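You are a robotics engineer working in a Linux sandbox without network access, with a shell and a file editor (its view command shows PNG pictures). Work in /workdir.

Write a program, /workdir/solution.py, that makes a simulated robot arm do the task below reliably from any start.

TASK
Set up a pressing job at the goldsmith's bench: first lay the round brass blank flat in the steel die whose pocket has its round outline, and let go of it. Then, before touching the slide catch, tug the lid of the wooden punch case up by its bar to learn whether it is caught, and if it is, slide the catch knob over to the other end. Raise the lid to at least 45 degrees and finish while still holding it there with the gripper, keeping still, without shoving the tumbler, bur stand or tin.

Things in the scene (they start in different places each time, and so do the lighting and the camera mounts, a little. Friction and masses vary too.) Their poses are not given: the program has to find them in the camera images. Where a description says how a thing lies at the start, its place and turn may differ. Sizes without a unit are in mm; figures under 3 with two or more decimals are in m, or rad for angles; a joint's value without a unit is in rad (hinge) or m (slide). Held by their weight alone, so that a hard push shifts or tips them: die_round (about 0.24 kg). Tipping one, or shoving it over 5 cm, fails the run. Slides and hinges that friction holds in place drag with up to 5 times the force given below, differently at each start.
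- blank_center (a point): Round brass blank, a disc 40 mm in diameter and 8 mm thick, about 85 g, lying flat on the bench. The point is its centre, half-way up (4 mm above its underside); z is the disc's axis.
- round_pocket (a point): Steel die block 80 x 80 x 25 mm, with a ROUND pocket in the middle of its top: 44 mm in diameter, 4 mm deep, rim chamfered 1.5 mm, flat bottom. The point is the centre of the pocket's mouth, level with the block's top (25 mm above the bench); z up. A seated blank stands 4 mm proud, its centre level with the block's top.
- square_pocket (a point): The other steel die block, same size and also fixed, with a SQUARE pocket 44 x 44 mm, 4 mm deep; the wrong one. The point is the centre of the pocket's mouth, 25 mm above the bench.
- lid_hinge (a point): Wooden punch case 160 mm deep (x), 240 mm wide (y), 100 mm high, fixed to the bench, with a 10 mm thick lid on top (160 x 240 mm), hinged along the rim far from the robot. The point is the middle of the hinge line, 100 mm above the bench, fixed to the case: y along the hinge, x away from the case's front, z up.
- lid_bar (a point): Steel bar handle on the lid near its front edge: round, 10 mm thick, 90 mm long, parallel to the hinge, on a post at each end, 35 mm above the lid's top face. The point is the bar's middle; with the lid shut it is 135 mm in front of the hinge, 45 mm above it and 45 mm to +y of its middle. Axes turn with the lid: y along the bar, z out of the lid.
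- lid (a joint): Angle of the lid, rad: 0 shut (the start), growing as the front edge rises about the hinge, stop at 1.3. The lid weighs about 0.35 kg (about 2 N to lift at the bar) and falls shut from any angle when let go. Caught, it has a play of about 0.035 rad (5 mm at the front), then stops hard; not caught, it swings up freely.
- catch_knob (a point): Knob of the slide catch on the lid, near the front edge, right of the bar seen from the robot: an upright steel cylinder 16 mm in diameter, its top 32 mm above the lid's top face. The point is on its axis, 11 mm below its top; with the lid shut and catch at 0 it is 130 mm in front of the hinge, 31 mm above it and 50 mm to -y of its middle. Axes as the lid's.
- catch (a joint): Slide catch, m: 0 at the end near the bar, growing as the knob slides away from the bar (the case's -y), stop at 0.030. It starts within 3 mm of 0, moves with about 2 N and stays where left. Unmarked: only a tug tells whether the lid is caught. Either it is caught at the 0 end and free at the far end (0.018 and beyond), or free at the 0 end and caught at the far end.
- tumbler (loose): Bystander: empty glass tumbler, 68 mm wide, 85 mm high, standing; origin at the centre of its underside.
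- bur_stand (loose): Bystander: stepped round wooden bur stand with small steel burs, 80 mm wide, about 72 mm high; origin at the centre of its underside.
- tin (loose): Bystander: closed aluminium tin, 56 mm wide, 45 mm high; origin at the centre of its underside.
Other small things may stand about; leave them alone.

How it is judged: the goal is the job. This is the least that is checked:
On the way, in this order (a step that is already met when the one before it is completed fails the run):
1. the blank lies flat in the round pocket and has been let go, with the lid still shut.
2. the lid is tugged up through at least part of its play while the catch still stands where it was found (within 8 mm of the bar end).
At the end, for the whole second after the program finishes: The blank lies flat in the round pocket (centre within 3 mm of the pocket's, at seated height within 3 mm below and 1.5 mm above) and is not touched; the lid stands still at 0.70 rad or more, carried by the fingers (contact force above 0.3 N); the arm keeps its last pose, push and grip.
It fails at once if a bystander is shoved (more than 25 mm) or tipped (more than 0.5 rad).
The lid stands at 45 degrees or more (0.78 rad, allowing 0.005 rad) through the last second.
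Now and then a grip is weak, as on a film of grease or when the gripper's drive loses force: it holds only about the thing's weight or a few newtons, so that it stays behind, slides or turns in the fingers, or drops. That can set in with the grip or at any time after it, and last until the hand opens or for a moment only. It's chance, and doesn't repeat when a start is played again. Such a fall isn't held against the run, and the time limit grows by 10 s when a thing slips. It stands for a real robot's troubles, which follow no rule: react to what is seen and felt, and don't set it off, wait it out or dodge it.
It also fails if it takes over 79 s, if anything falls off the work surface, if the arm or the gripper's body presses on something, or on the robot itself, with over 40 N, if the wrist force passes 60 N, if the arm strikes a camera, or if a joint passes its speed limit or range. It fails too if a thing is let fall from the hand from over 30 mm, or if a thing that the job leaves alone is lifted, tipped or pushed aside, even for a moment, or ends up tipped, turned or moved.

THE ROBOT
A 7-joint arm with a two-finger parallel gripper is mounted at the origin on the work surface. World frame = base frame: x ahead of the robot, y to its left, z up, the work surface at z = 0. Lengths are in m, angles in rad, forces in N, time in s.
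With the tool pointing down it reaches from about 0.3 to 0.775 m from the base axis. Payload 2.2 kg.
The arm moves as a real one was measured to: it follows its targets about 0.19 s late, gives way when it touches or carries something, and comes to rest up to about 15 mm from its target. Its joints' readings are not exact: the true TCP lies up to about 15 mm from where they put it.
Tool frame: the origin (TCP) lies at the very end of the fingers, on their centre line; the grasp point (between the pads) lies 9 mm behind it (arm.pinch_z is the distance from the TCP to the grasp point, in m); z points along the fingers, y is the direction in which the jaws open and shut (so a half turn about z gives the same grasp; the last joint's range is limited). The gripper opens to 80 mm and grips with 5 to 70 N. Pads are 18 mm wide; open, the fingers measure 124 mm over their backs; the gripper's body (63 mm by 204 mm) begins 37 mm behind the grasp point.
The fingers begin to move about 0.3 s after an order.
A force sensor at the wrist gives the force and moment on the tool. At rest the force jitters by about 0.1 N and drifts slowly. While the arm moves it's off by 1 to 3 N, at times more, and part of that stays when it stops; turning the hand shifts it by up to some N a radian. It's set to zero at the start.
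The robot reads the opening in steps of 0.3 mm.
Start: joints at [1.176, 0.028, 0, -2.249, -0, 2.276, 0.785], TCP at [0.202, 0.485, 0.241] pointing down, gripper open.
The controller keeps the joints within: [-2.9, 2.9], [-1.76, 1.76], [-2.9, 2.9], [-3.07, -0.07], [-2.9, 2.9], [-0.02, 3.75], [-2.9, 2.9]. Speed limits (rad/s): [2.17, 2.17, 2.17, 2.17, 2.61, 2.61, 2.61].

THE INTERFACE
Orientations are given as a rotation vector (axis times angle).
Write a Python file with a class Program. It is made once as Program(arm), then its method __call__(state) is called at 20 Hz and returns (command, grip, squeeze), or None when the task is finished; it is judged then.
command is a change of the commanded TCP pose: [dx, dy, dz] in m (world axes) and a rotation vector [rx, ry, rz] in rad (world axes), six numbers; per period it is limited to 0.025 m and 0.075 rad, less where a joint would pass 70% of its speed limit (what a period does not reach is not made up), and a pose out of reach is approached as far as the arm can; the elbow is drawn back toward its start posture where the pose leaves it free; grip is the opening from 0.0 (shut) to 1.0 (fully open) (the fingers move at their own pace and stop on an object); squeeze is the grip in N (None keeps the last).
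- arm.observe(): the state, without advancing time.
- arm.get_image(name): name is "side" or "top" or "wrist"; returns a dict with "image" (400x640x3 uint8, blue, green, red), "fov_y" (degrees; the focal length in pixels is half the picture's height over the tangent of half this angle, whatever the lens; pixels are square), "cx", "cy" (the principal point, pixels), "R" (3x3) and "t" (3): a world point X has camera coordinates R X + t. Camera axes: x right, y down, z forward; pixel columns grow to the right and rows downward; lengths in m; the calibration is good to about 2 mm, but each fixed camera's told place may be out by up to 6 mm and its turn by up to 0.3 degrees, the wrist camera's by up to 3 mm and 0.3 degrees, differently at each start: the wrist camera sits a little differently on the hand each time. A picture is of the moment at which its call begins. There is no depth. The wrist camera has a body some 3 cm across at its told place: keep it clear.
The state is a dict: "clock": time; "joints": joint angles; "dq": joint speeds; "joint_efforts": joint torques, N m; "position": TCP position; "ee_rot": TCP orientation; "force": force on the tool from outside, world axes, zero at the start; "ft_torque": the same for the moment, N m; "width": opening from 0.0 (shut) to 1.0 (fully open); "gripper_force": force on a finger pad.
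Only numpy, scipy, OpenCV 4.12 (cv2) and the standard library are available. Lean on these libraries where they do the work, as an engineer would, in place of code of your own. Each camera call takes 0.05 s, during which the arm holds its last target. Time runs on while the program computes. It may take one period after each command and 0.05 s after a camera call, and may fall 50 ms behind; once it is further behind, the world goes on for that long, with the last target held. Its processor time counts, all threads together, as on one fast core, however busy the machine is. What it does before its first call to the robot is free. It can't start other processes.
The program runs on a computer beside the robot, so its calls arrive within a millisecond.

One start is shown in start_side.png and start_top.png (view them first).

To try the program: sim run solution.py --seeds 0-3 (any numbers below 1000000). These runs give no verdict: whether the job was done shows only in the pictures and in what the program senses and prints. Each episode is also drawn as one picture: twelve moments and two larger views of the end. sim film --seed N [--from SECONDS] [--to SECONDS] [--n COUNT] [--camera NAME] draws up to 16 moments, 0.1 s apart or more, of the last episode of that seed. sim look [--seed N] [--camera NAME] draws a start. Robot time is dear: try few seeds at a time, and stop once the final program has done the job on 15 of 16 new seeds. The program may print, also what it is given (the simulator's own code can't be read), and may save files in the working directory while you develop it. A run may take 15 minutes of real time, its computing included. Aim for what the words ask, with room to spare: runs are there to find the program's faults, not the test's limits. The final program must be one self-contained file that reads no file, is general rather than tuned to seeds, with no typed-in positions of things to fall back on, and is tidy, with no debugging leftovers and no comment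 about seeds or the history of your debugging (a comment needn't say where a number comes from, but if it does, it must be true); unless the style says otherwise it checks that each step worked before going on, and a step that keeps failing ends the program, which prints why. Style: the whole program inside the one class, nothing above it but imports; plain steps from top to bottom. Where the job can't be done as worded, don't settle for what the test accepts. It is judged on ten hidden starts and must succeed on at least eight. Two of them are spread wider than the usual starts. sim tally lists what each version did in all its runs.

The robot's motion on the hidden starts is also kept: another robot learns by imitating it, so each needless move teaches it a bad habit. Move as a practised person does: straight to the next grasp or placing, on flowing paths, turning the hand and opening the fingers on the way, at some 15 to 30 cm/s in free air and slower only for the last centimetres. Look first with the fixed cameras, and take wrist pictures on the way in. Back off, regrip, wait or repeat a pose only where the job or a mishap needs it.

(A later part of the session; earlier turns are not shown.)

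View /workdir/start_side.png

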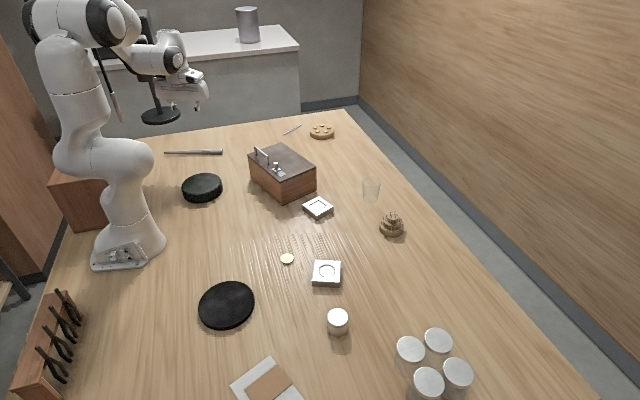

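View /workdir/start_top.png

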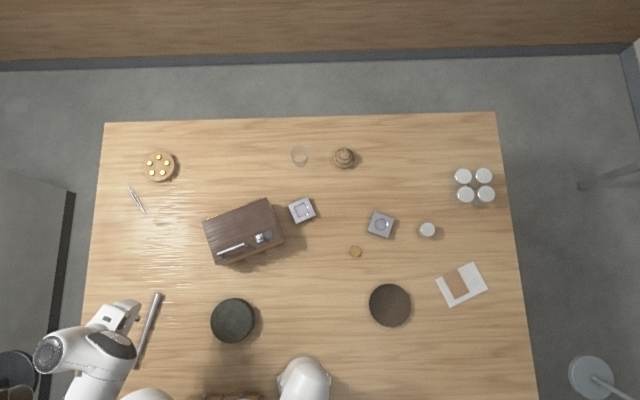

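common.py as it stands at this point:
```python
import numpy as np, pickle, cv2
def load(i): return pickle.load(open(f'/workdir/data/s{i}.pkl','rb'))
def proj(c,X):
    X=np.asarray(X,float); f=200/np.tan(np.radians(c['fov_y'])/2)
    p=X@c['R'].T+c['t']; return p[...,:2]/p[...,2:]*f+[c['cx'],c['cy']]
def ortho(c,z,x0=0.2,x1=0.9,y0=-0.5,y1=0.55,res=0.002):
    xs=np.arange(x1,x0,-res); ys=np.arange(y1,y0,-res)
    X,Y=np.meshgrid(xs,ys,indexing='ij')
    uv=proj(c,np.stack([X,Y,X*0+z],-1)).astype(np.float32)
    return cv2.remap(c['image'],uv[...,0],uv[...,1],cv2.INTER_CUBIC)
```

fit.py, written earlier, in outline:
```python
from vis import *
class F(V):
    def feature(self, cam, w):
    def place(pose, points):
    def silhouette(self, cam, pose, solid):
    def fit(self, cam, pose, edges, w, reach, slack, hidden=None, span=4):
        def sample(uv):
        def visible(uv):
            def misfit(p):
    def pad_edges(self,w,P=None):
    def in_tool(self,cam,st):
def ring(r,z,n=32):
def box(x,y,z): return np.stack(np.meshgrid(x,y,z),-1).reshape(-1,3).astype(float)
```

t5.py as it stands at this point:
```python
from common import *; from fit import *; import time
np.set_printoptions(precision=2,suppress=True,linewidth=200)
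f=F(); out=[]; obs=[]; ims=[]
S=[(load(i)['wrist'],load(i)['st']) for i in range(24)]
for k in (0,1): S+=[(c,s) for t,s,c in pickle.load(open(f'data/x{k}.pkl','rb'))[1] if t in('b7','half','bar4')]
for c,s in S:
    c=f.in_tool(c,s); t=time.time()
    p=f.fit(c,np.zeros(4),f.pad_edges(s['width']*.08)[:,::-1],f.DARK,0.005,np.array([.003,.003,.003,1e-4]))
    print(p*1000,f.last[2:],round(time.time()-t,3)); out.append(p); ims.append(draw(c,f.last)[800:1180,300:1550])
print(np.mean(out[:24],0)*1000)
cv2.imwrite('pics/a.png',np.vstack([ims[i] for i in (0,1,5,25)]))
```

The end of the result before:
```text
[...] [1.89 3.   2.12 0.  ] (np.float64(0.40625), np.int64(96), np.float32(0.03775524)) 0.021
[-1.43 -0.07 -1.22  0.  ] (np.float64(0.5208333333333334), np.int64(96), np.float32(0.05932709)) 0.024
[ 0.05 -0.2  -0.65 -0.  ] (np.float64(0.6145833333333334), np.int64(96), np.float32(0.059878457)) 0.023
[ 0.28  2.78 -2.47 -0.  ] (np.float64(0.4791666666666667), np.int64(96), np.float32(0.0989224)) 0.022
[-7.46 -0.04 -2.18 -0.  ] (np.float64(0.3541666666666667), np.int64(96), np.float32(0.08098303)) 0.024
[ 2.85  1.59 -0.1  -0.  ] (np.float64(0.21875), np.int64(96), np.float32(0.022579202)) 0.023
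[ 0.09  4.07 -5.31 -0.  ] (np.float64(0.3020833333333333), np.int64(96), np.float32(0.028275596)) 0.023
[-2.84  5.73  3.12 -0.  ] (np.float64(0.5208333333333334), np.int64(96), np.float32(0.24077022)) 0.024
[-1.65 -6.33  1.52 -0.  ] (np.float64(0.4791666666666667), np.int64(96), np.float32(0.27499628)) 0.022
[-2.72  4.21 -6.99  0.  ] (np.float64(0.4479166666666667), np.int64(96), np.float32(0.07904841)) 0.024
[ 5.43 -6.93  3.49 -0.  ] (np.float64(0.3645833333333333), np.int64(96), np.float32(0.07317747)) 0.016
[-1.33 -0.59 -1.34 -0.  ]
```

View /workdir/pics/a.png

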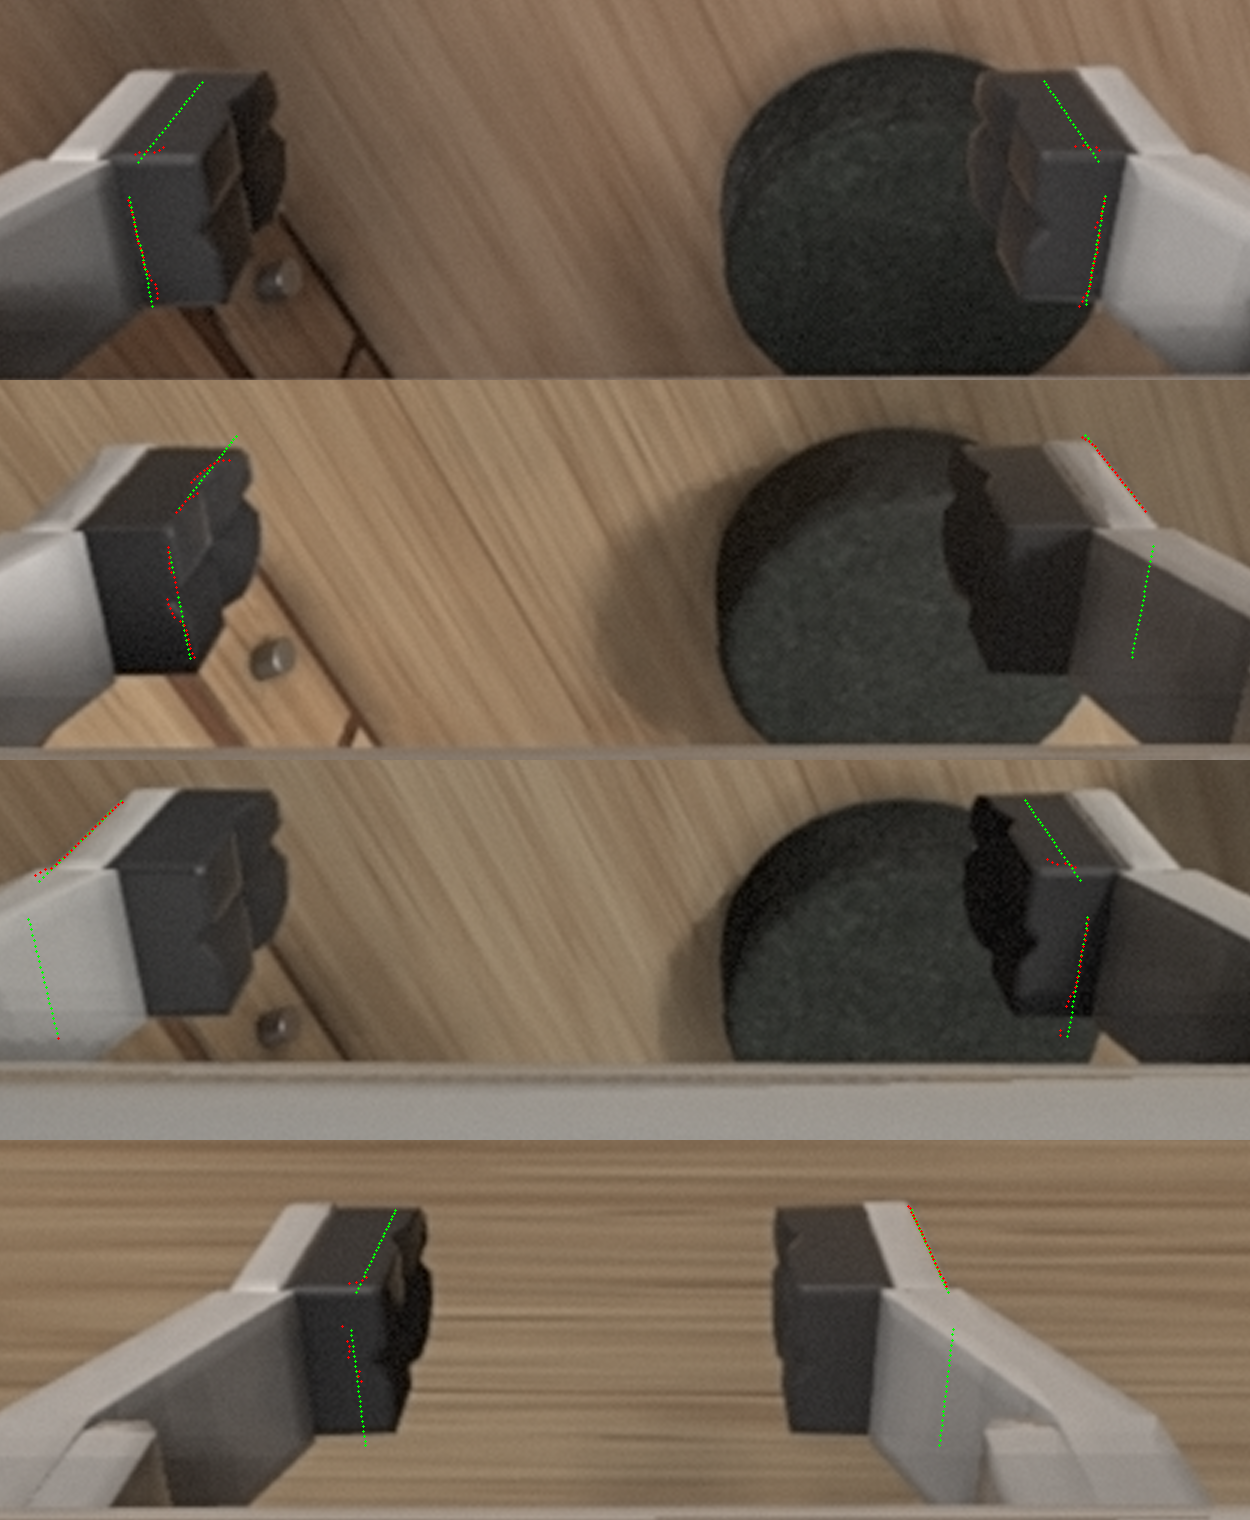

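```bash
cd /workdir; cat > t5.py <<'E'
from common import *; from fit import *; import time
np.set_printoptions(precision=2,suppress=True,linewidth=200)
f=F()
S=[(load(i)['wrist'],load(i)['st']) for i in range(24)]
for k in (0,1): S+=[(c,s) for t,s,c in pickle.load(open(f'data/x{k}.pkl','rb'))[1] if t in('b7','half','bar4')]
def pe(w,P):
    x,d,e,z=P
    L=np.array([[[x,w/2+.002,0],[x,w/2+.009,0]],[[x,w/2+d,-0.002],[x,w/2+d,-0.016]],[[.006,w/2+e,-0.018],[-.006,w/2+e,-0.018]]])
    return np.concatenate([L,(L*[1,-1,1])[:,::-1]])
def run(P,show=False):
  out=[];q=[];ims=[]
  for c,s in S:
    c=f.in_tool(c,s)
    p=f.fit(c,np.zeros(4),pe(s['width']*.08,P),f.DARK,0.005,np.array([.003,.003,.003,1e-4]))
    if show: print(p*1000,np.array(f.last[2:])); ims.append(draw(c,f.last)[800:1180,300:1550])
    out.append(p); q.append(f.last[2])
  out=np.array(out)*1000
  print(P,np.mean(out[:24],0),np.std(out[:24],0),np.mean(q),out[25]-out[24],out[28]-out[27])
  if show: cv2.imwrite('pics/a.png',np.vstack([ims[i] for i in (0,1,5,25)]))
for d,e in((.0105,.0095),(.0105,.010),(.011,.010),(.011,.0105),(.0105,.0105)): run([.009,d,e,0])
run([.009,.0105,.0098,0],True)
E
python3 t5.py
```

View /workdir/pics/a.png

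```text
[0.009, 0.0105, 0.0095, 0] [-2.33 -0.31 -0.04 -0.  ] [1.38 1.38 1.5  0.  ] 0.7291666666666666 [-1.39 -0.19  1.72  0.02] [-3.4  -0.3   2.16  0.01]
[0.009, 0.0105, 0.01, 0] [-2.4  -0.43  0.59 -0.  ] [1.37 1.38 1.32 0.  ] 0.6822916666666666 [-0.99 -0.18  2.51  0.01] [-1.34 -0.27  2.67  0.01]
[0.009, 0.011, 0.01, 0] [-2.92 -0.44  0.57 -0.  ] [1.28 1.35 1.35 0.  ] 0.7319444444444445 [-1.73 -0.23  2.31  0.02] [ 0.66 -1.03 -0.91  0.  ]
[0.009, 0.011, 0.0105, 0] [-2.96 -0.53  1.27 -0.  ] [1.3  1.35 1.26 0.  ] 0.6854166666666666 [-1.52 -0.24  3.04  0.01] [ 0.06  0.66 -0.5  -0.  ]
[0.009, 0.0105, 0.0105, 0] [-2.43 -0.47  1.21 -0.  ] [1.36 1.29 1.22 0.  ] 0.6500000000000001 [-0.68 -0.1   2.9  -0.  ] [-2.   -0.05  2.66 -0.  ]
[-4.14 -0.01 -0.76 -0.  ] [ 0.61 96.    0.51]
[-3.12 -2.29  1.23  0.01] [ 0.76 96.    0.51]
[-3.74  0.19  1.79  0.  ] [ 0.75 96.    0.66]
[-1.14 -0.07  0.17 -0.  ] [ 0.77 96.    0.64]
[-1.01 -0.33  3.42 -0.01] [ 0.79 96.    0.7 ]
[ 0.18 -0.19  1.56 -0.01] [ 0.57 96.    0.61]
[-2.14  0.75 -0.54 -0.01] [ 0.56 96.    0.86]
[-2.42 -1.93 -0.4   0.  ] [ 0.56 96.    0.67]
[-3.09 -2.23 -0.47 -0.  ] [ 0.56 96.    0.7 ]
[-2.66  2.01 -0.57  0.  ] [ 0.56 96.    0.57]
[-3.44 -2.2   2.76 -0.01] [ 0.76 96.    0.77]
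[-4.93  1.3   1.5  -0.  ] [ 0.62 96.    0.82]
[-0.38 -0.35 -0.11  0.  ] [ 0.72 96.    0.84]
[-3.12  2.36 -1.21 -0.  ] [ 0.71 96.    0.71]
[-3.61  1.49 -0.29  0.  ] [ 0.56 96.    0.68]
[-0.72 -2.85 -0.26 -0.  ] [ 0.75 96.    0.57]
[-2.82 -0.71 -0.01 -0.  ] [ 0.73 96.    0.72]
[-0.82 -1.67 -1.7  -0.  ] [ 0.56 96.    0.41]
[-3.09  0.4  -0.62  0.01] [ 0.77 96.    0.84]
[-2.25 -1.78  1.39  0.  ] [ 0.77 96.    0.62]
[-1.16 -0.05  0.26 -0.01] [ 0.78 96.    0.59]
[-0.52 -0.22  0.76 -0.  ] [ 0.75 96.    0.62]
[-4.46 -0.66  1.41 -0.  ] [ 0.61 96.    0.76]
[-2.54 -0.66 -2.1  -0.  ] [ 0.53 96.    0.77]
[-2.68 -2.31  0.98 -0.01] [ 0.88 96.    0.66]
[-3.82 -2.5   3.25 -0.  ] [ 0.77 96.    0.76]
[-7.06 -2.53  3.68  0.  ] [ 0.61 96.    0.79]
[-4.17  0.23  2.04 -0.01] [ 0.76 96.    0.92]
[-6.85 -0.7   2.69  0.  ] [ 0.56 96.    0.9 ]
[-4.9   0.12  4.21 -0.  ] [ 0.73 96.    1.01]
[0.009, 0.0105, 0.0098, 0] [-2.38 -0.4   0.3  -0.  ] [1.37 1.37 1.32 0.  ] 0.6819444444444446 [-1.14 -0.2   2.27  0.01] [-2.68 -0.93  0.65  0.01]
```

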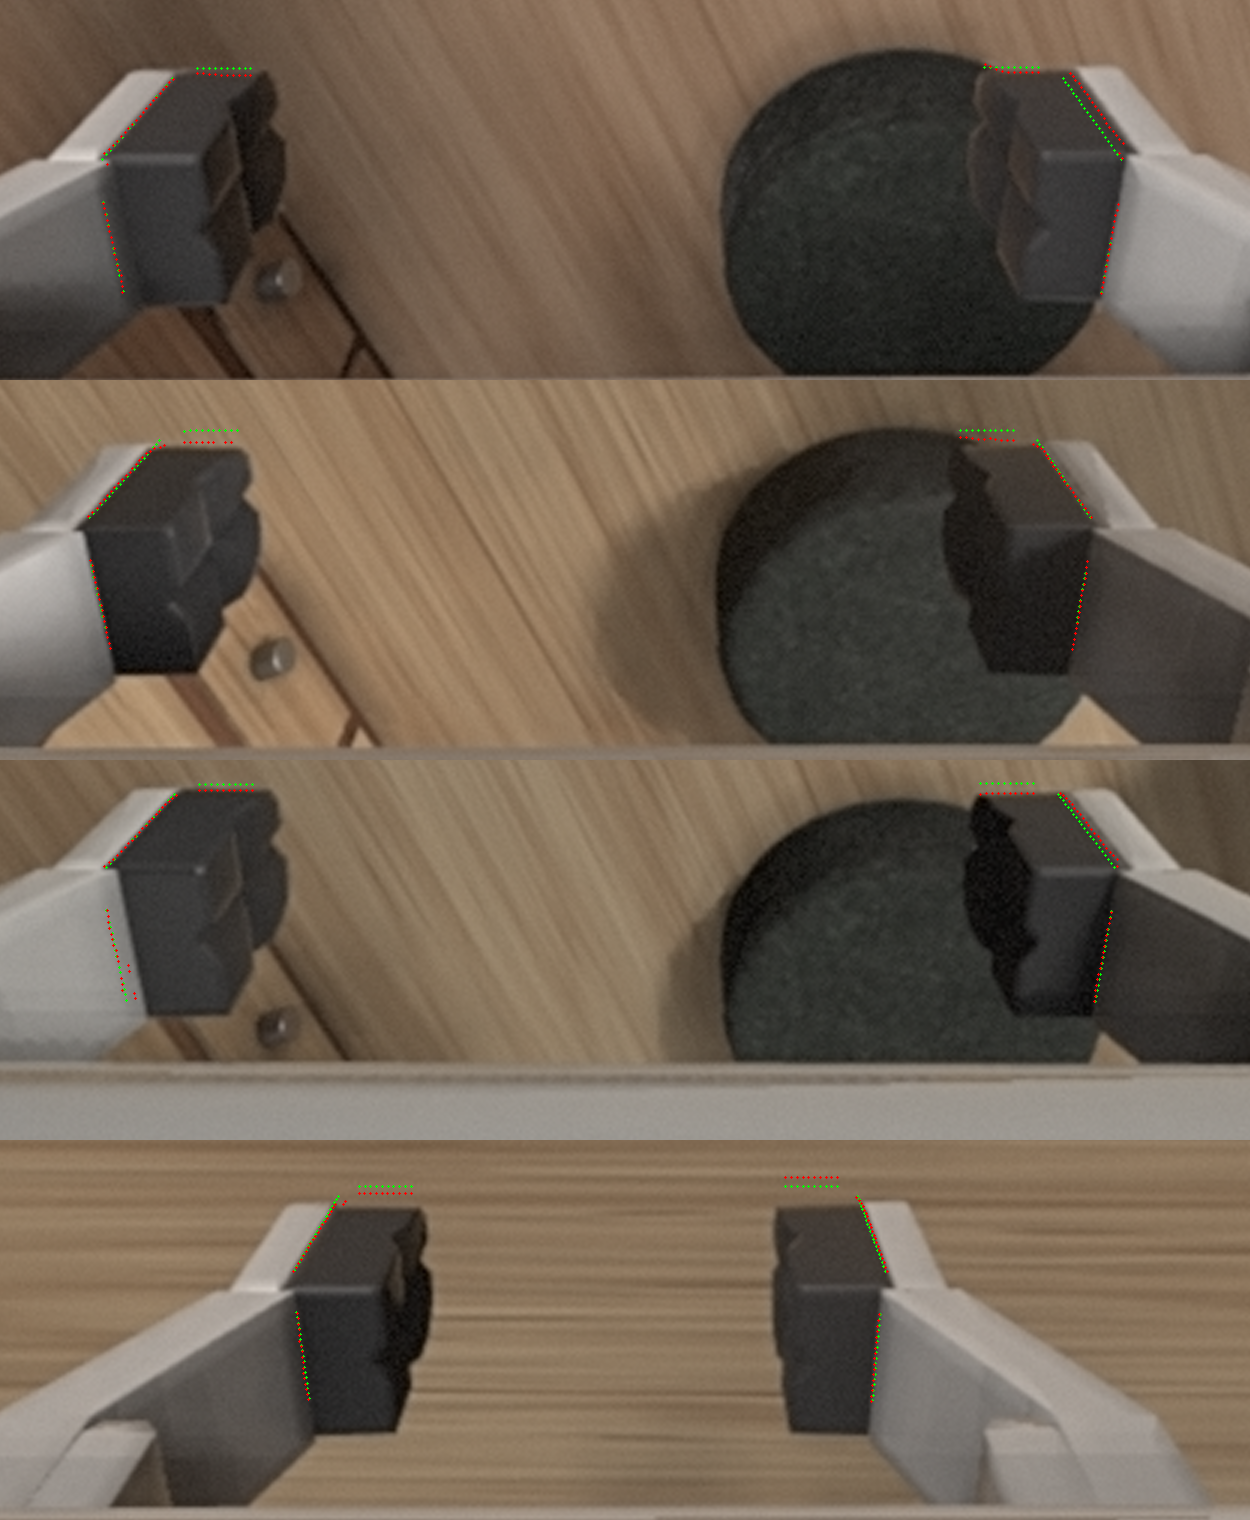

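```bash
cd /workdir; cat > t5.py <<'E'
from common import *; from fit import *; import time
np.set_printoptions(precision=2,suppress=True,linewidth=200)
f=F()
S=[(load(i)['wrist'],load(i)['st']) for i in range(24)]
for k in (0,1): S+=[(c,s) for t,s,c in pickle.load(open(f'data/x{k}.pkl','rb'))[1] if t in('b7','half','bar4')]
def pe(w,P):
    xt,d0,d1,xb,zs=np.array(P)/1000; x=.0085
    L=np.array([[[xt,w/2+.002,0],[xt,w/2+.009,0]],[[x,w/2+d0,-0.003],[x,w/2+d1,-0.016]],[[xb,w/2+.008,-0.018],[xb,w/2+.003,-0.018]]])+[0,0,zs]
    return np.concatenate([L,(L*[1,-1,1])[:,::-1]])
def run(P,show=False):
  out=[];q=[];ims=[];D=[]
  for c,s in S:
    c=f.in_tool(c,s); E=pe(s['width']*.08,P)
    p=f.fit(c,np.zeros(4),E,f.DARK,0.005,np.array([.003,.003,.003,1e-4]))
    if show: print(p*1000,np.array(f.last[2:])); ims.append(draw(c,f.last)[800:1180,300:1550])
    out.append(p); q.append(f.last[2])
    mid=f.project(c,E.mean(1)+p[:3]); fo=f.last[0]; D.append((c,s,fo,np.linalg.norm(fo[:,None]-mid,axis=2).argmin(1)))
  out=np.array(out)*1000
  print(P,np.mean(out[:24],0),np.std(out[:24],0),np.mean(q),out[25]-out[24],out[28]-out[27])
  if show: cv2.imwrite('pics/a.png',np.vstack([ims[i] for i in (0,1,5,25)]))
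  sid=list(range(24))+[1]*3+[2]*3
  def res(v):
    r=[];T=v[5:].reshape(24,3)/1000
    for (c,s,fo,k),i in zip(D,sid):
        uv=f.project(c,pe(s['width']*.08,v[:5])+T[i]); t=uv[:,1]-uv[:,0]; t/=np.linalg.norm(t,axis=1,keepdims=True)
        r.append(((fo-uv[k,0])*(t[:,::-1]*[1,-1])[k]).sum(1))
    return np.concatenate(r+[T.mean(0)*3000*[3,0,3],v[5:]*.1])
  return optimize.least_squares(res,np.r_[P,out[:24,:3].ravel()],loss='cauchy',f_scale=.5,max_nfev=25).x[:5]
P=[6.5,11.3,11.3,-9.5,0]
for _ in range(3): P=run(P)
run(P,True)
E
python3 t5.py
```

View /workdir/pics/a.png

```text
[6.5, 11.3, 11.3, -9.5, 0] [-2.3  -0.36  1.17  0.  ] [1.22 1.13 1.47 0.  ] 0.85 [-1.61 -0.33  1.82 -0.  ] [ 1.95 -1.93 -1.88 -0.01]
[ 9.04  9.26  9.51 -3.81 -6.58] [ 0.06 -0.14  0.41  0.  ] [1.2  1.08 1.26 0.01] 0.8149305555555556 [-0.13 -0.12  0.17  0.  ] [-0.02 -0.23  0.08 -0.  ]
[ 9.87  9.17  9.39 -2.59 -7.64] [ 0.22 -0.13 -0.05  0.  ] [1.23 1.09 1.26 0.01] 0.7243055555555556 [-0.06 -0.11  0.13  0.  ] [ 0.09 -0.23 -0.   -0.  ]
[-0.87  1.13 -0.45 -0.01] [ 0.77 96.    0.62]
[-0.88 -2.21  0.68  0.  ] [ 0.85 96.    0.68]
[-1.57  0.26  1.29  0.01] [ 0.9 96.   0.9]
[ 0.99  0.16 -0.63  0.  ] [ 0.88 96.    0.78]
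[ 1.23  0.1   3.04 -0.  ] [ 0.76 96.    0.71]
[2.73 0.48 1.65 0.01] [ 0.75 96.    0.73]
[ 0.27  1.23 -0.86 -0.01] [ 0.96 96.    0.88]
[ 0.72 -0.86 -0.12 -0.  ] [ 0.77 96.    0.76]
[-0.07 -1.26  0.41  0.  ] [ 0.73 96.    0.73]
[ 0.63  1.21 -0.15  0.01] [ 0.86 96.    0.59]
[-1.12 -1.76  2.05 -0.01] [ 0.81 96.    0.59]
[-1.59  0.58  1.54  0.01] [ 0.88 96.    0.87]
[ 1.69 -0.12 -1.14  0.01] [ 0.84 96.    0.81]
[ 0.61  1.41 -0.82  0.01] [ 0.85 96.    0.74]
[-0.57  0.87  0.06  0.01] [ 0.83 96.    0.79]
[ 1.42 -2.55 -1.31  0.01] [ 0.84 96.    0.67]
[-0.61 -0.5  -1.19  0.01] [ 0.79 96.    0.71]
[ 2.31 -0.62 -1.05  0.01] [ 0.74 96.    0.59]
[-0.91  0.44 -1.33  0.02] [ 0.92 96.    0.72]
[-0.12 -1.66  0.49  0.01] [ 0.76 96.    0.67]
[ 0.95  0.21 -0.46 -0.  ] [ 0.8  96.    0.63]
[ 1.58 -0.04  0.    0.01] [ 0.9  96.    0.92]
[-1.02  0.61  2.14 -0.  ] [ 0.96 96.    1.25]
[ 0.24  0.1  -1.89  0.01] [ 0.85 96.    0.75]
[-0.49 -1.91  0.21 -0.01] [ 0.89 96.    0.76]
[-0.51 -2.02  0.25 -0.  ] [ 0.91 96.    0.88]
[-0.73 -1.93  0.64 -0.  ] [ 0.84 96.    0.76]
[-1.97  0.45  1.41  0.01] [ 0.85 96.    1.47]
[-1.92  0.26  1.48  0.01] [ 0.96 96.    1.56]
[-1.57  0.37  1.16  0.01] [ 0.89 96.    0.93]
[ 8.45  9.01  9.41 -4.75 -5.59] [ 0.25 -0.12  0.08  0.01] [1.19 1.08 1.27 0.01] 0.8447916666666667 [-0.01 -0.11  0.04  0.  ] [ 0.05 -0.2   0.07 -0.  ]
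```

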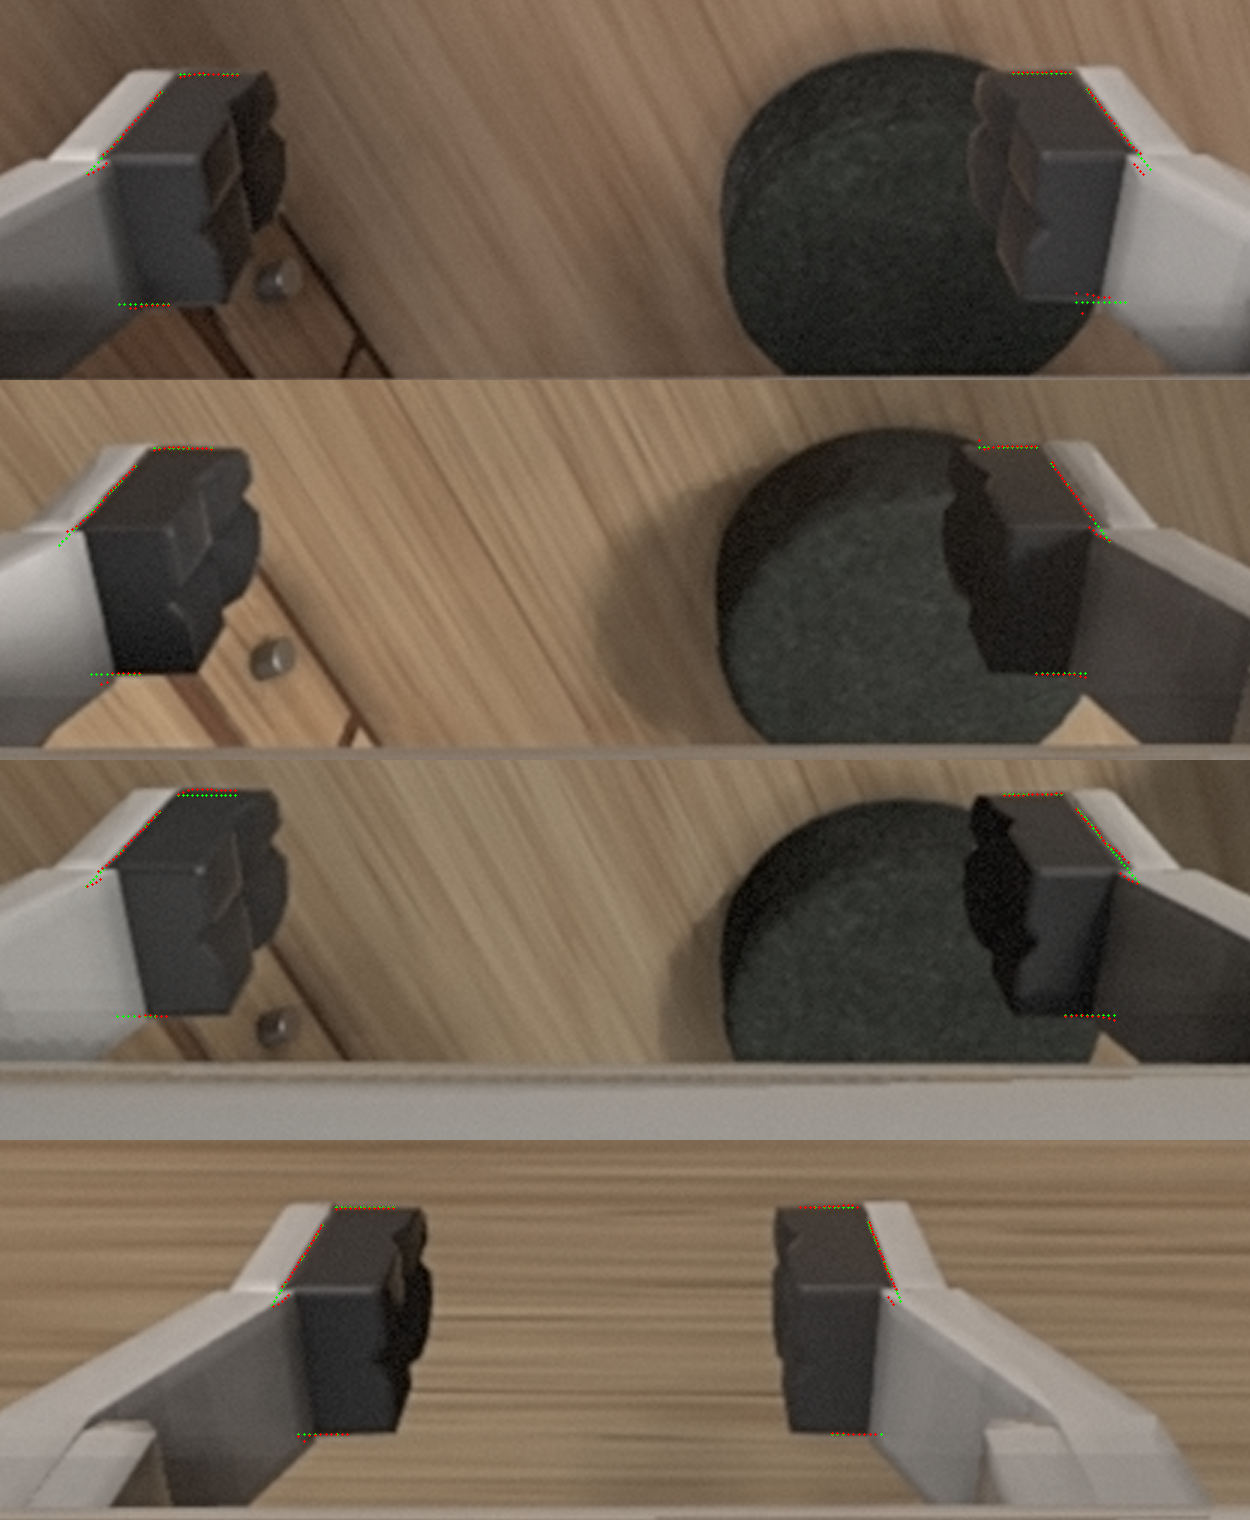

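```bash
cd /workdir; cat > t6.py <<'E'
from common import *; from fit import *; import time
np.set_printoptions(precision=1,suppress=True,linewidth=200)
f=F()
def pe(w):
    L=np.array([[[8.7,2,-5.6],[8.7,8,-5.6]],[[8.7,9,-8.6],[8.7,9.3,-18.5]]])/1000+[0,w/2,0]
    return np.concatenate([L,(L*[1,-1,1])[:,::-1]])
BL=np.r_[ring(.02,.004),ring(.02,-.004)]; DIE=box([-.04,.04],[-.04,.04],[0]); CASE=box([-.08,.08],[-.12,.12],[0,-.11])
BAR=np.concatenate([np.c_[ring(.005,0,16)[:,0]-.055,np.full(16,y),ring(.005,0,16)[:,1]+.035] for y in (-.003,.093)])
ims=[];big=[]
for k in (0,1):
    pics=pickle.load(open(f'data/x{k}.pkl','rb'))[1]
    _,s,c=pics[0]; sh=f.fit(f.in_tool(c,s),np.zeros(4),pe(.08),f.DARK,.005,np.array([.003,.003,.003,.005]))[:3]; print('shift',sh*1000)
    top=pics[1][2]; o=f.survey(top)
    cp=np.r_[o['case'][0],o['case'][1]]
    cp=f.fit(top,cp,f.silhouette(top,cp,CASE),f.WOOD,.015,np.array([.01,.01,1e-4,.1]),span=3); print('topcase',cp*1000,f.last[2:]); big.append(draw(top,f.last,3)[300:900,400:1360])
    nd=0
    for t,s,c in pics[2:]:
        R=Rotation.from_rotvec(s['ee_rot']).as_matrix(); c=dict(c,t=c['t']+c['R']@R@sh); ct=f.in_tool(c,s)
        a=f.project(ct,np.array([[.009,-s['width']*.04+.002,0],[.009,s['width']*.04-.002,0]]))
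        hid=lambda uv:(uv[...,1]>362)|((uv[...,1]>a[0,1])&((uv[...,0]<a[0,0])|(uv[...,0]>a[1,0])))
        if t in('b15','b7','b3','half'): jobs=[(np.r_[o['blank'][0][:2],.004,0],BL,f.BRASS,1e-4)]
        elif t[:3]=='die':
            d=o['dies'][min(nd,1)]; nd+=1; jobs=[(np.r_[d[0][:2],.025,d[1]],DIE,f.STEEL,.1)]
        elif t in('bar10','bar4','knob'): jobs=[(cp,CASE,f.WOOD,.05),(cp,BAR,f.STEEL,.05)]
        else: continue
        for p0,solid,w,sy in jobs:
            t0=time.time(); p=f.fit(c,p0,f.silhouette(c,p0,solid),w,.02,np.array([.015,.015,.015,sy]),hid)
            print(t,p0*1000,None if p is None else p*1000,np.array(f.last[2:])*[100,1,100],round(time.time()-t0,3))
            if solid is CASE or solid is BAR: 
                if t!='knob': big.append(cv2.resize(draw(c,f.last,2),(960,600)))
            else: ims.append(cv2.resize(draw(c,f.last,3,200 if solid is BL else 400),(480,480)))
cv2.imwrite('pics/a.png',np.vstack([np.hstack((ims+ims)[4*r:4*r+4]) for r in range(4)]))
cv2.imwrite('pics/m0.png',np.vstack([np.hstack(big[r:r+2]) for r in (0,2,7)]))
E
python3 t6.py
```

View /workdir/pics/a.png

View /workdir/pics/m0.png

```text
shift [-1.1 -2.2  0.7]
topcase [487.  323.5 110.  580.7] (np.float64(0.78125), np.int64(96), np.float32(0.25718233))
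b15 [446.3 -24.6   4.    0. ] [458.4 -40.3  17.2  -0. ] [97.9 96.   9.2] 0.023
b7 [446.3 -24.6   4.    0. ] [457.  -37.4  10.4  -0. ] [96.9 96.  10.5] 0.021
b3 [446.3 -24.6   4.    0. ] [456.2 -36.5   8.4   0. ] [92.7 96.  10.8] 0.023
half [446.3 -24.6   4.    0. ] [457.4 -38.5  11.9  -0. ] [100.   96.   10.5] 0.02
die [ 495. -180.   25.    0.] [ 505.5 -195.4   32.5  -63.7] [95.8 96.  25.9] 0.023
die [ 690.  -107.5   25.  1221.7] [ 701.7 -124.7   31.6 1225.7] [51.  96.  22.2] 0.019
dielow [ 690.  -107.5   25.  1221.7] [ 702.4 -121.7   21.3 1238.7] [56.5 85.  16.6] 0.018
bar10 [487.  323.5 110.  580.7] [504.9 313.5 116.5 594. ] [96.8 63.  17.8] 0.02
bar10 [487.  323.5 110.  580.7] [495.8 326.9 111.2 594.5] [69.8 96.  13.7] 0.021
bar4 [487.  323.5 110.  580.7] [503.2 315.6 116.2 595.6] [92.2 51.  18.4] 0.022
bar4 [487.  323.5 110.  580.7] [497.1 328.   83.9 594.2] [67.9 84.  11.7] 0.022
knob [487.  323.5 110.  580.7] [493.4 325.7 115.8 597.3] [76.3 38.  18.2] 0.022
knob [487.  323.5 110.  580.7] [494.5 323.4 114.8 595.8] [76.9 52.  11.1] 0.021
shift [-1.8  0.4  1. ]
topcase [529.5 293.2 110.  423.5] (np.float64(0.8541666666666666), np.int64(96), np.float32(0.2378277))
b15 [ 438.6 -128.2    4.     0. ] [ 437.8 -135.8    8.9   -0. ] [82.3 96.  12.7] 0.013
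b7 [ 438.6 -128.2    4.     0. ] [ 437.8 -131.8    7.1    0. ] [84.4 96.  14.3] 0.013
b3 [ 438.6 -128.2    4.     0. ] [ 437.2 -130.2    5.7    0. ] [74.  96.  15.8] 0.013
half [ 438.6 -128.2    4.     0. ] [ 437.5 -133.2    7.3   -0. ] [84.4 96.  12.5] 0.011
die [ 522.5 -387.5   25.     0. ] [ 516.3 -396.6   33.   -40.5] [77.5 89.  27.5] 0.012
die [610.   -7.5  25.  174.5] [608.7 -15.5  27.7 147.4] [83.3 96.  26.7] 0.013
dielow [610.   -7.5  25.  174.5] [608.5 -13.5  29.4 153.5] [82.7 75.  26.3] 0.012
bar10 [529.5 293.2 110.  423.5] [535.1 286.6 117.6 427.4] [95.9 73.  30. ] 0.012
bar10 [529.5 293.2 110.  423.5] [533.8 288.6 112.9 433.7] [93.8 96.  23.1] 0.014
bar4 [529.5 293.2 110.  423.5] [533.6 288.8 116.8 434. ] [98.1 53.  30.3] 0.013
bar4 [529.5 293.2 110.  423.5] [532.3 290.8 114.3 437. ] [85.9 85.  21.1] 0.015
knob [529.5 293.2 110.  423.5] [531.4 288.2 116.5 427.9] [84.4 32.  26.8] 0.013
knob [529.5 293.2 110.  423.5] [534.7 294.1  75.7 462. ] [73.  37.  12.7] 0.014
```

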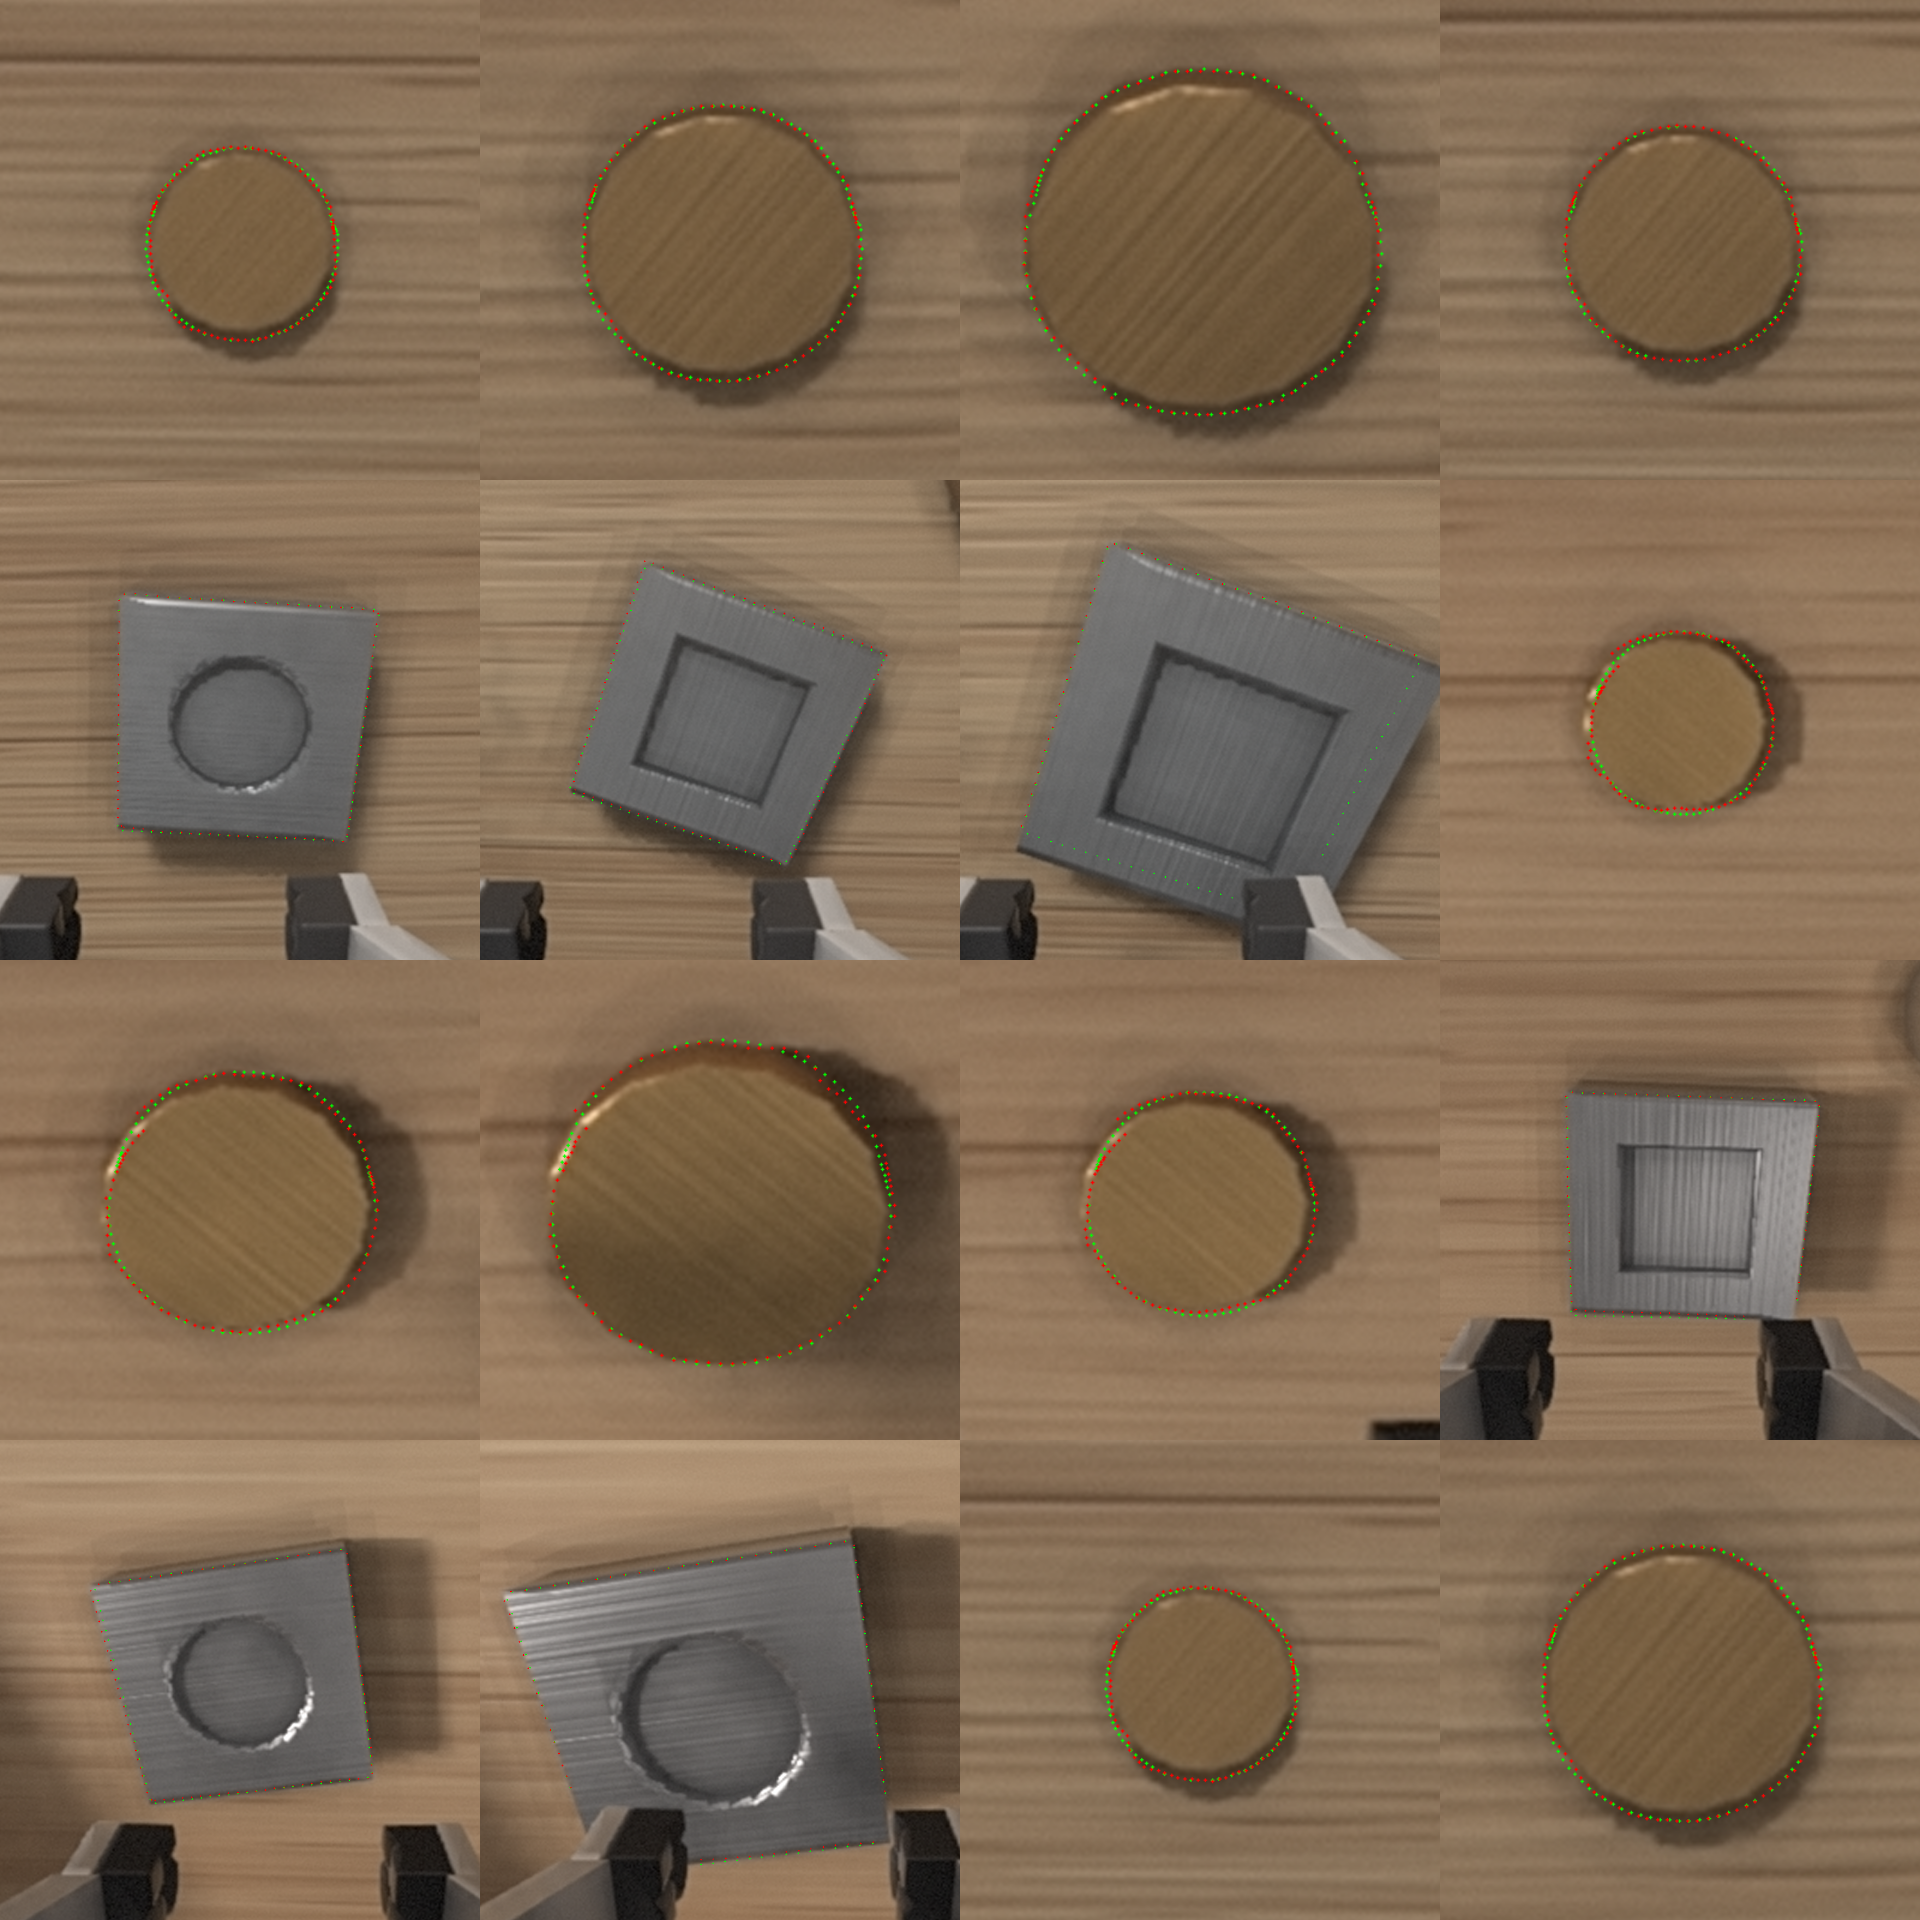

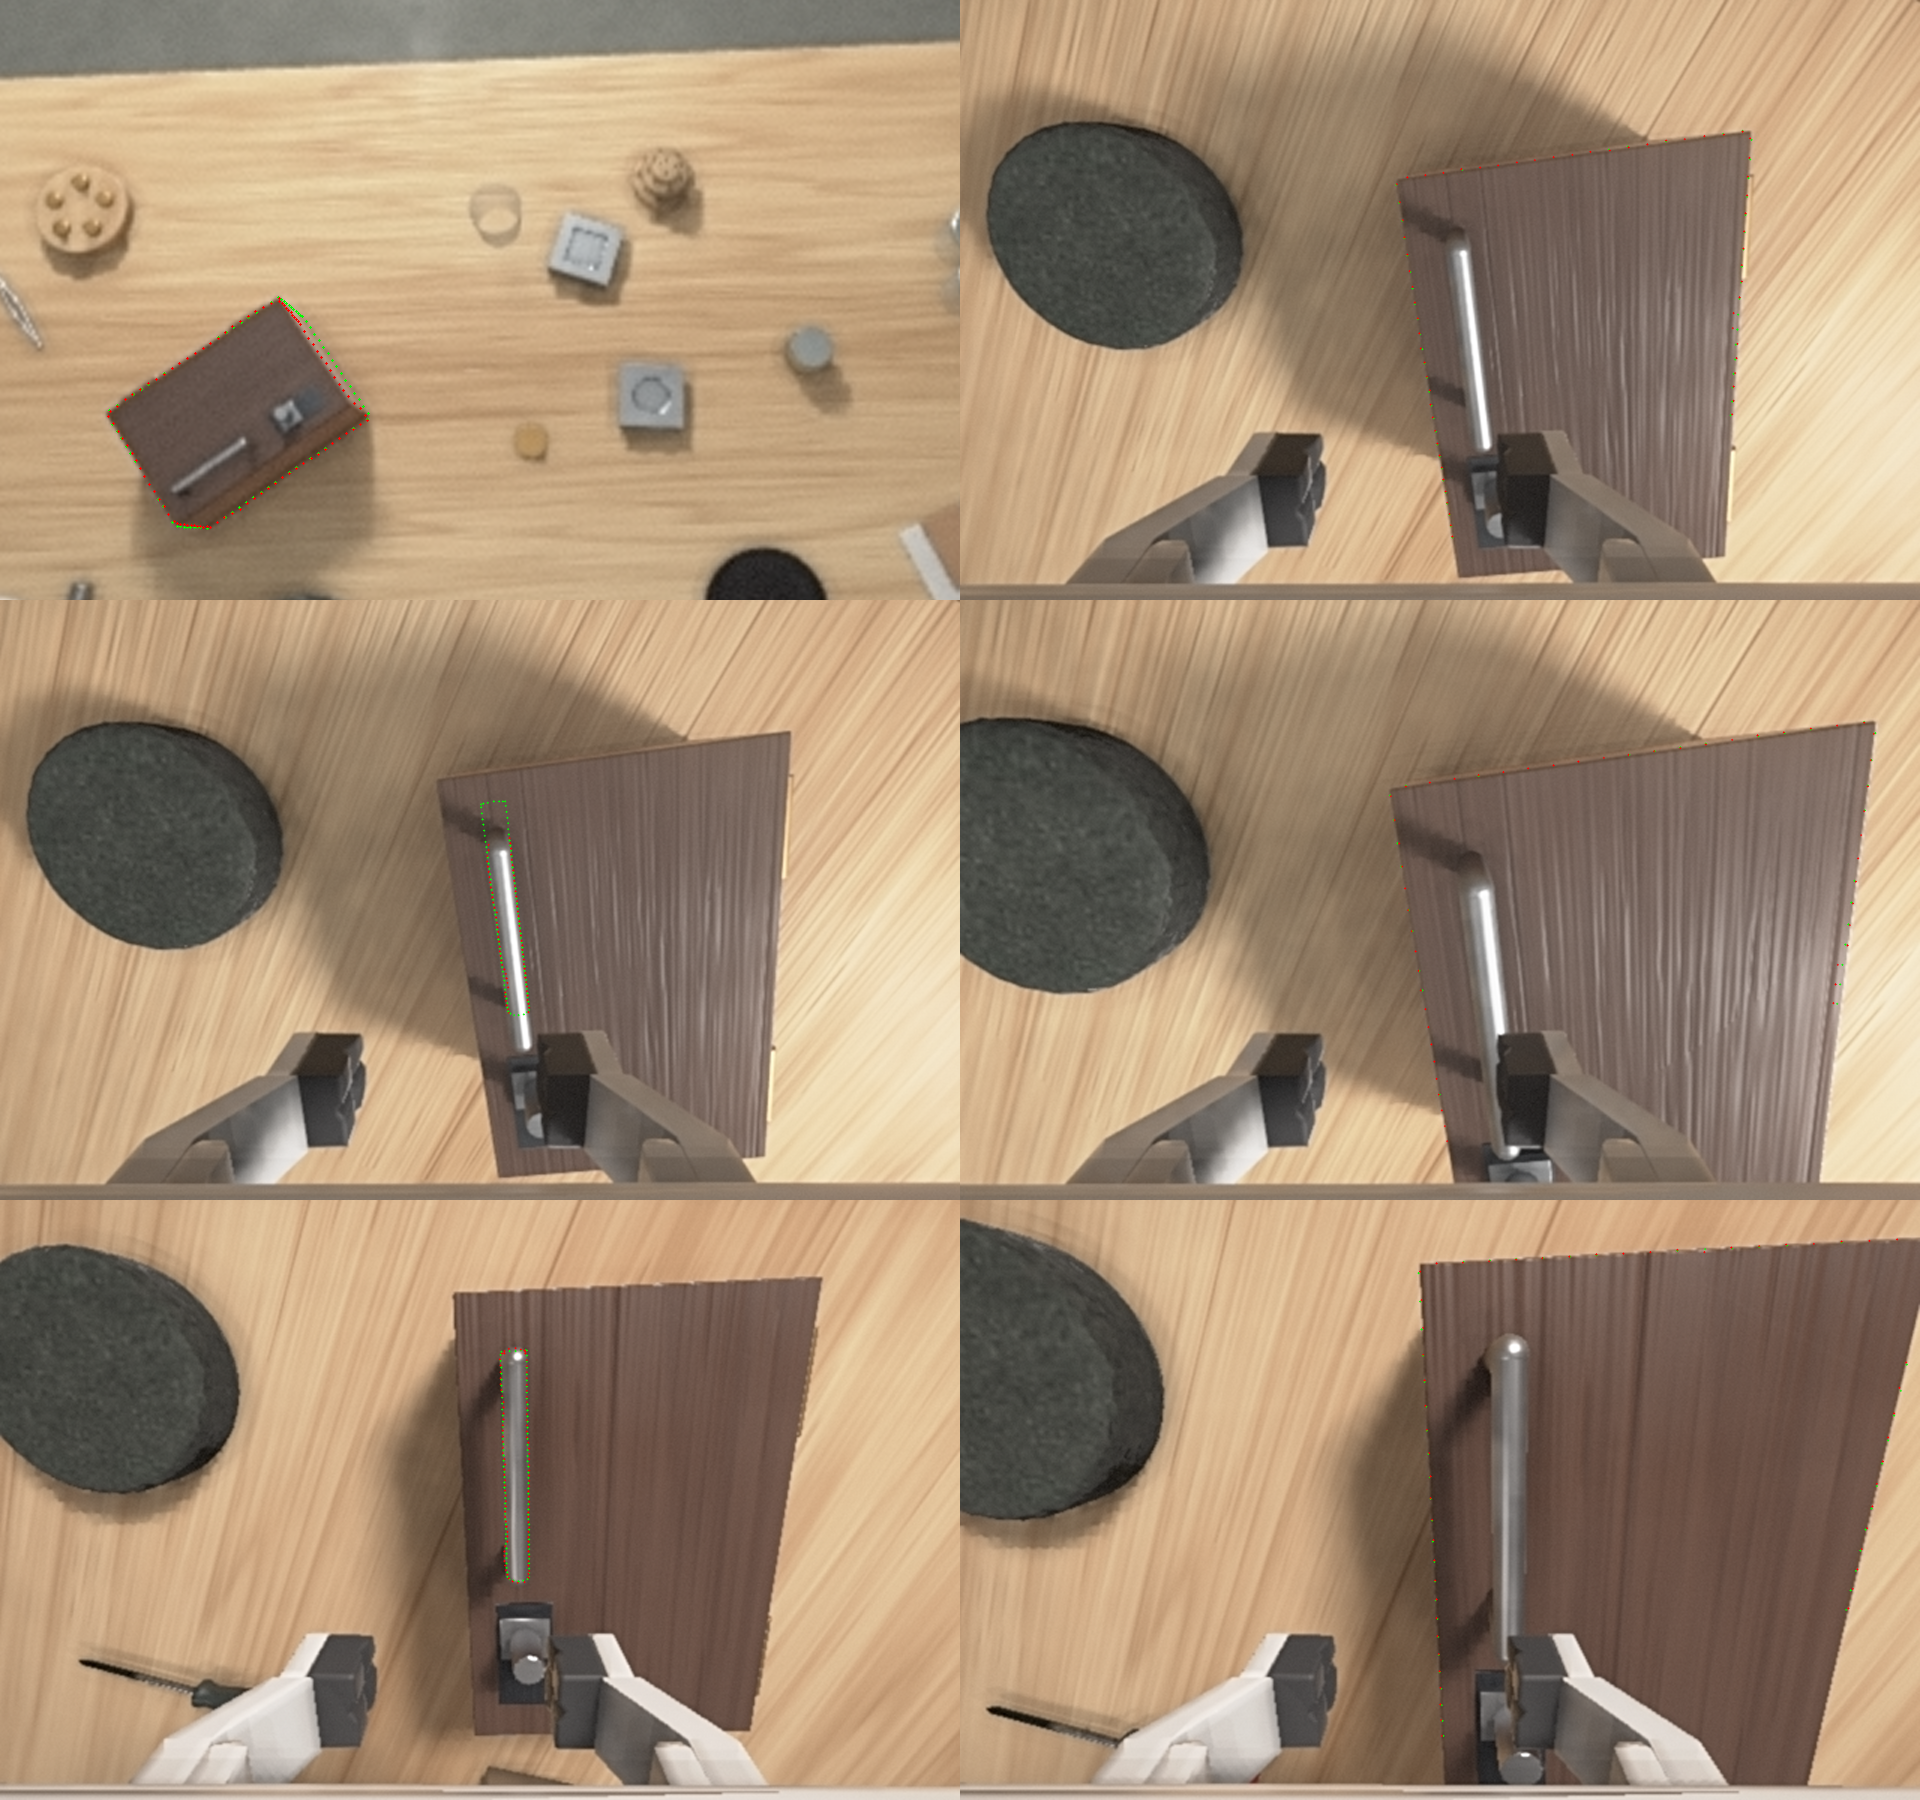

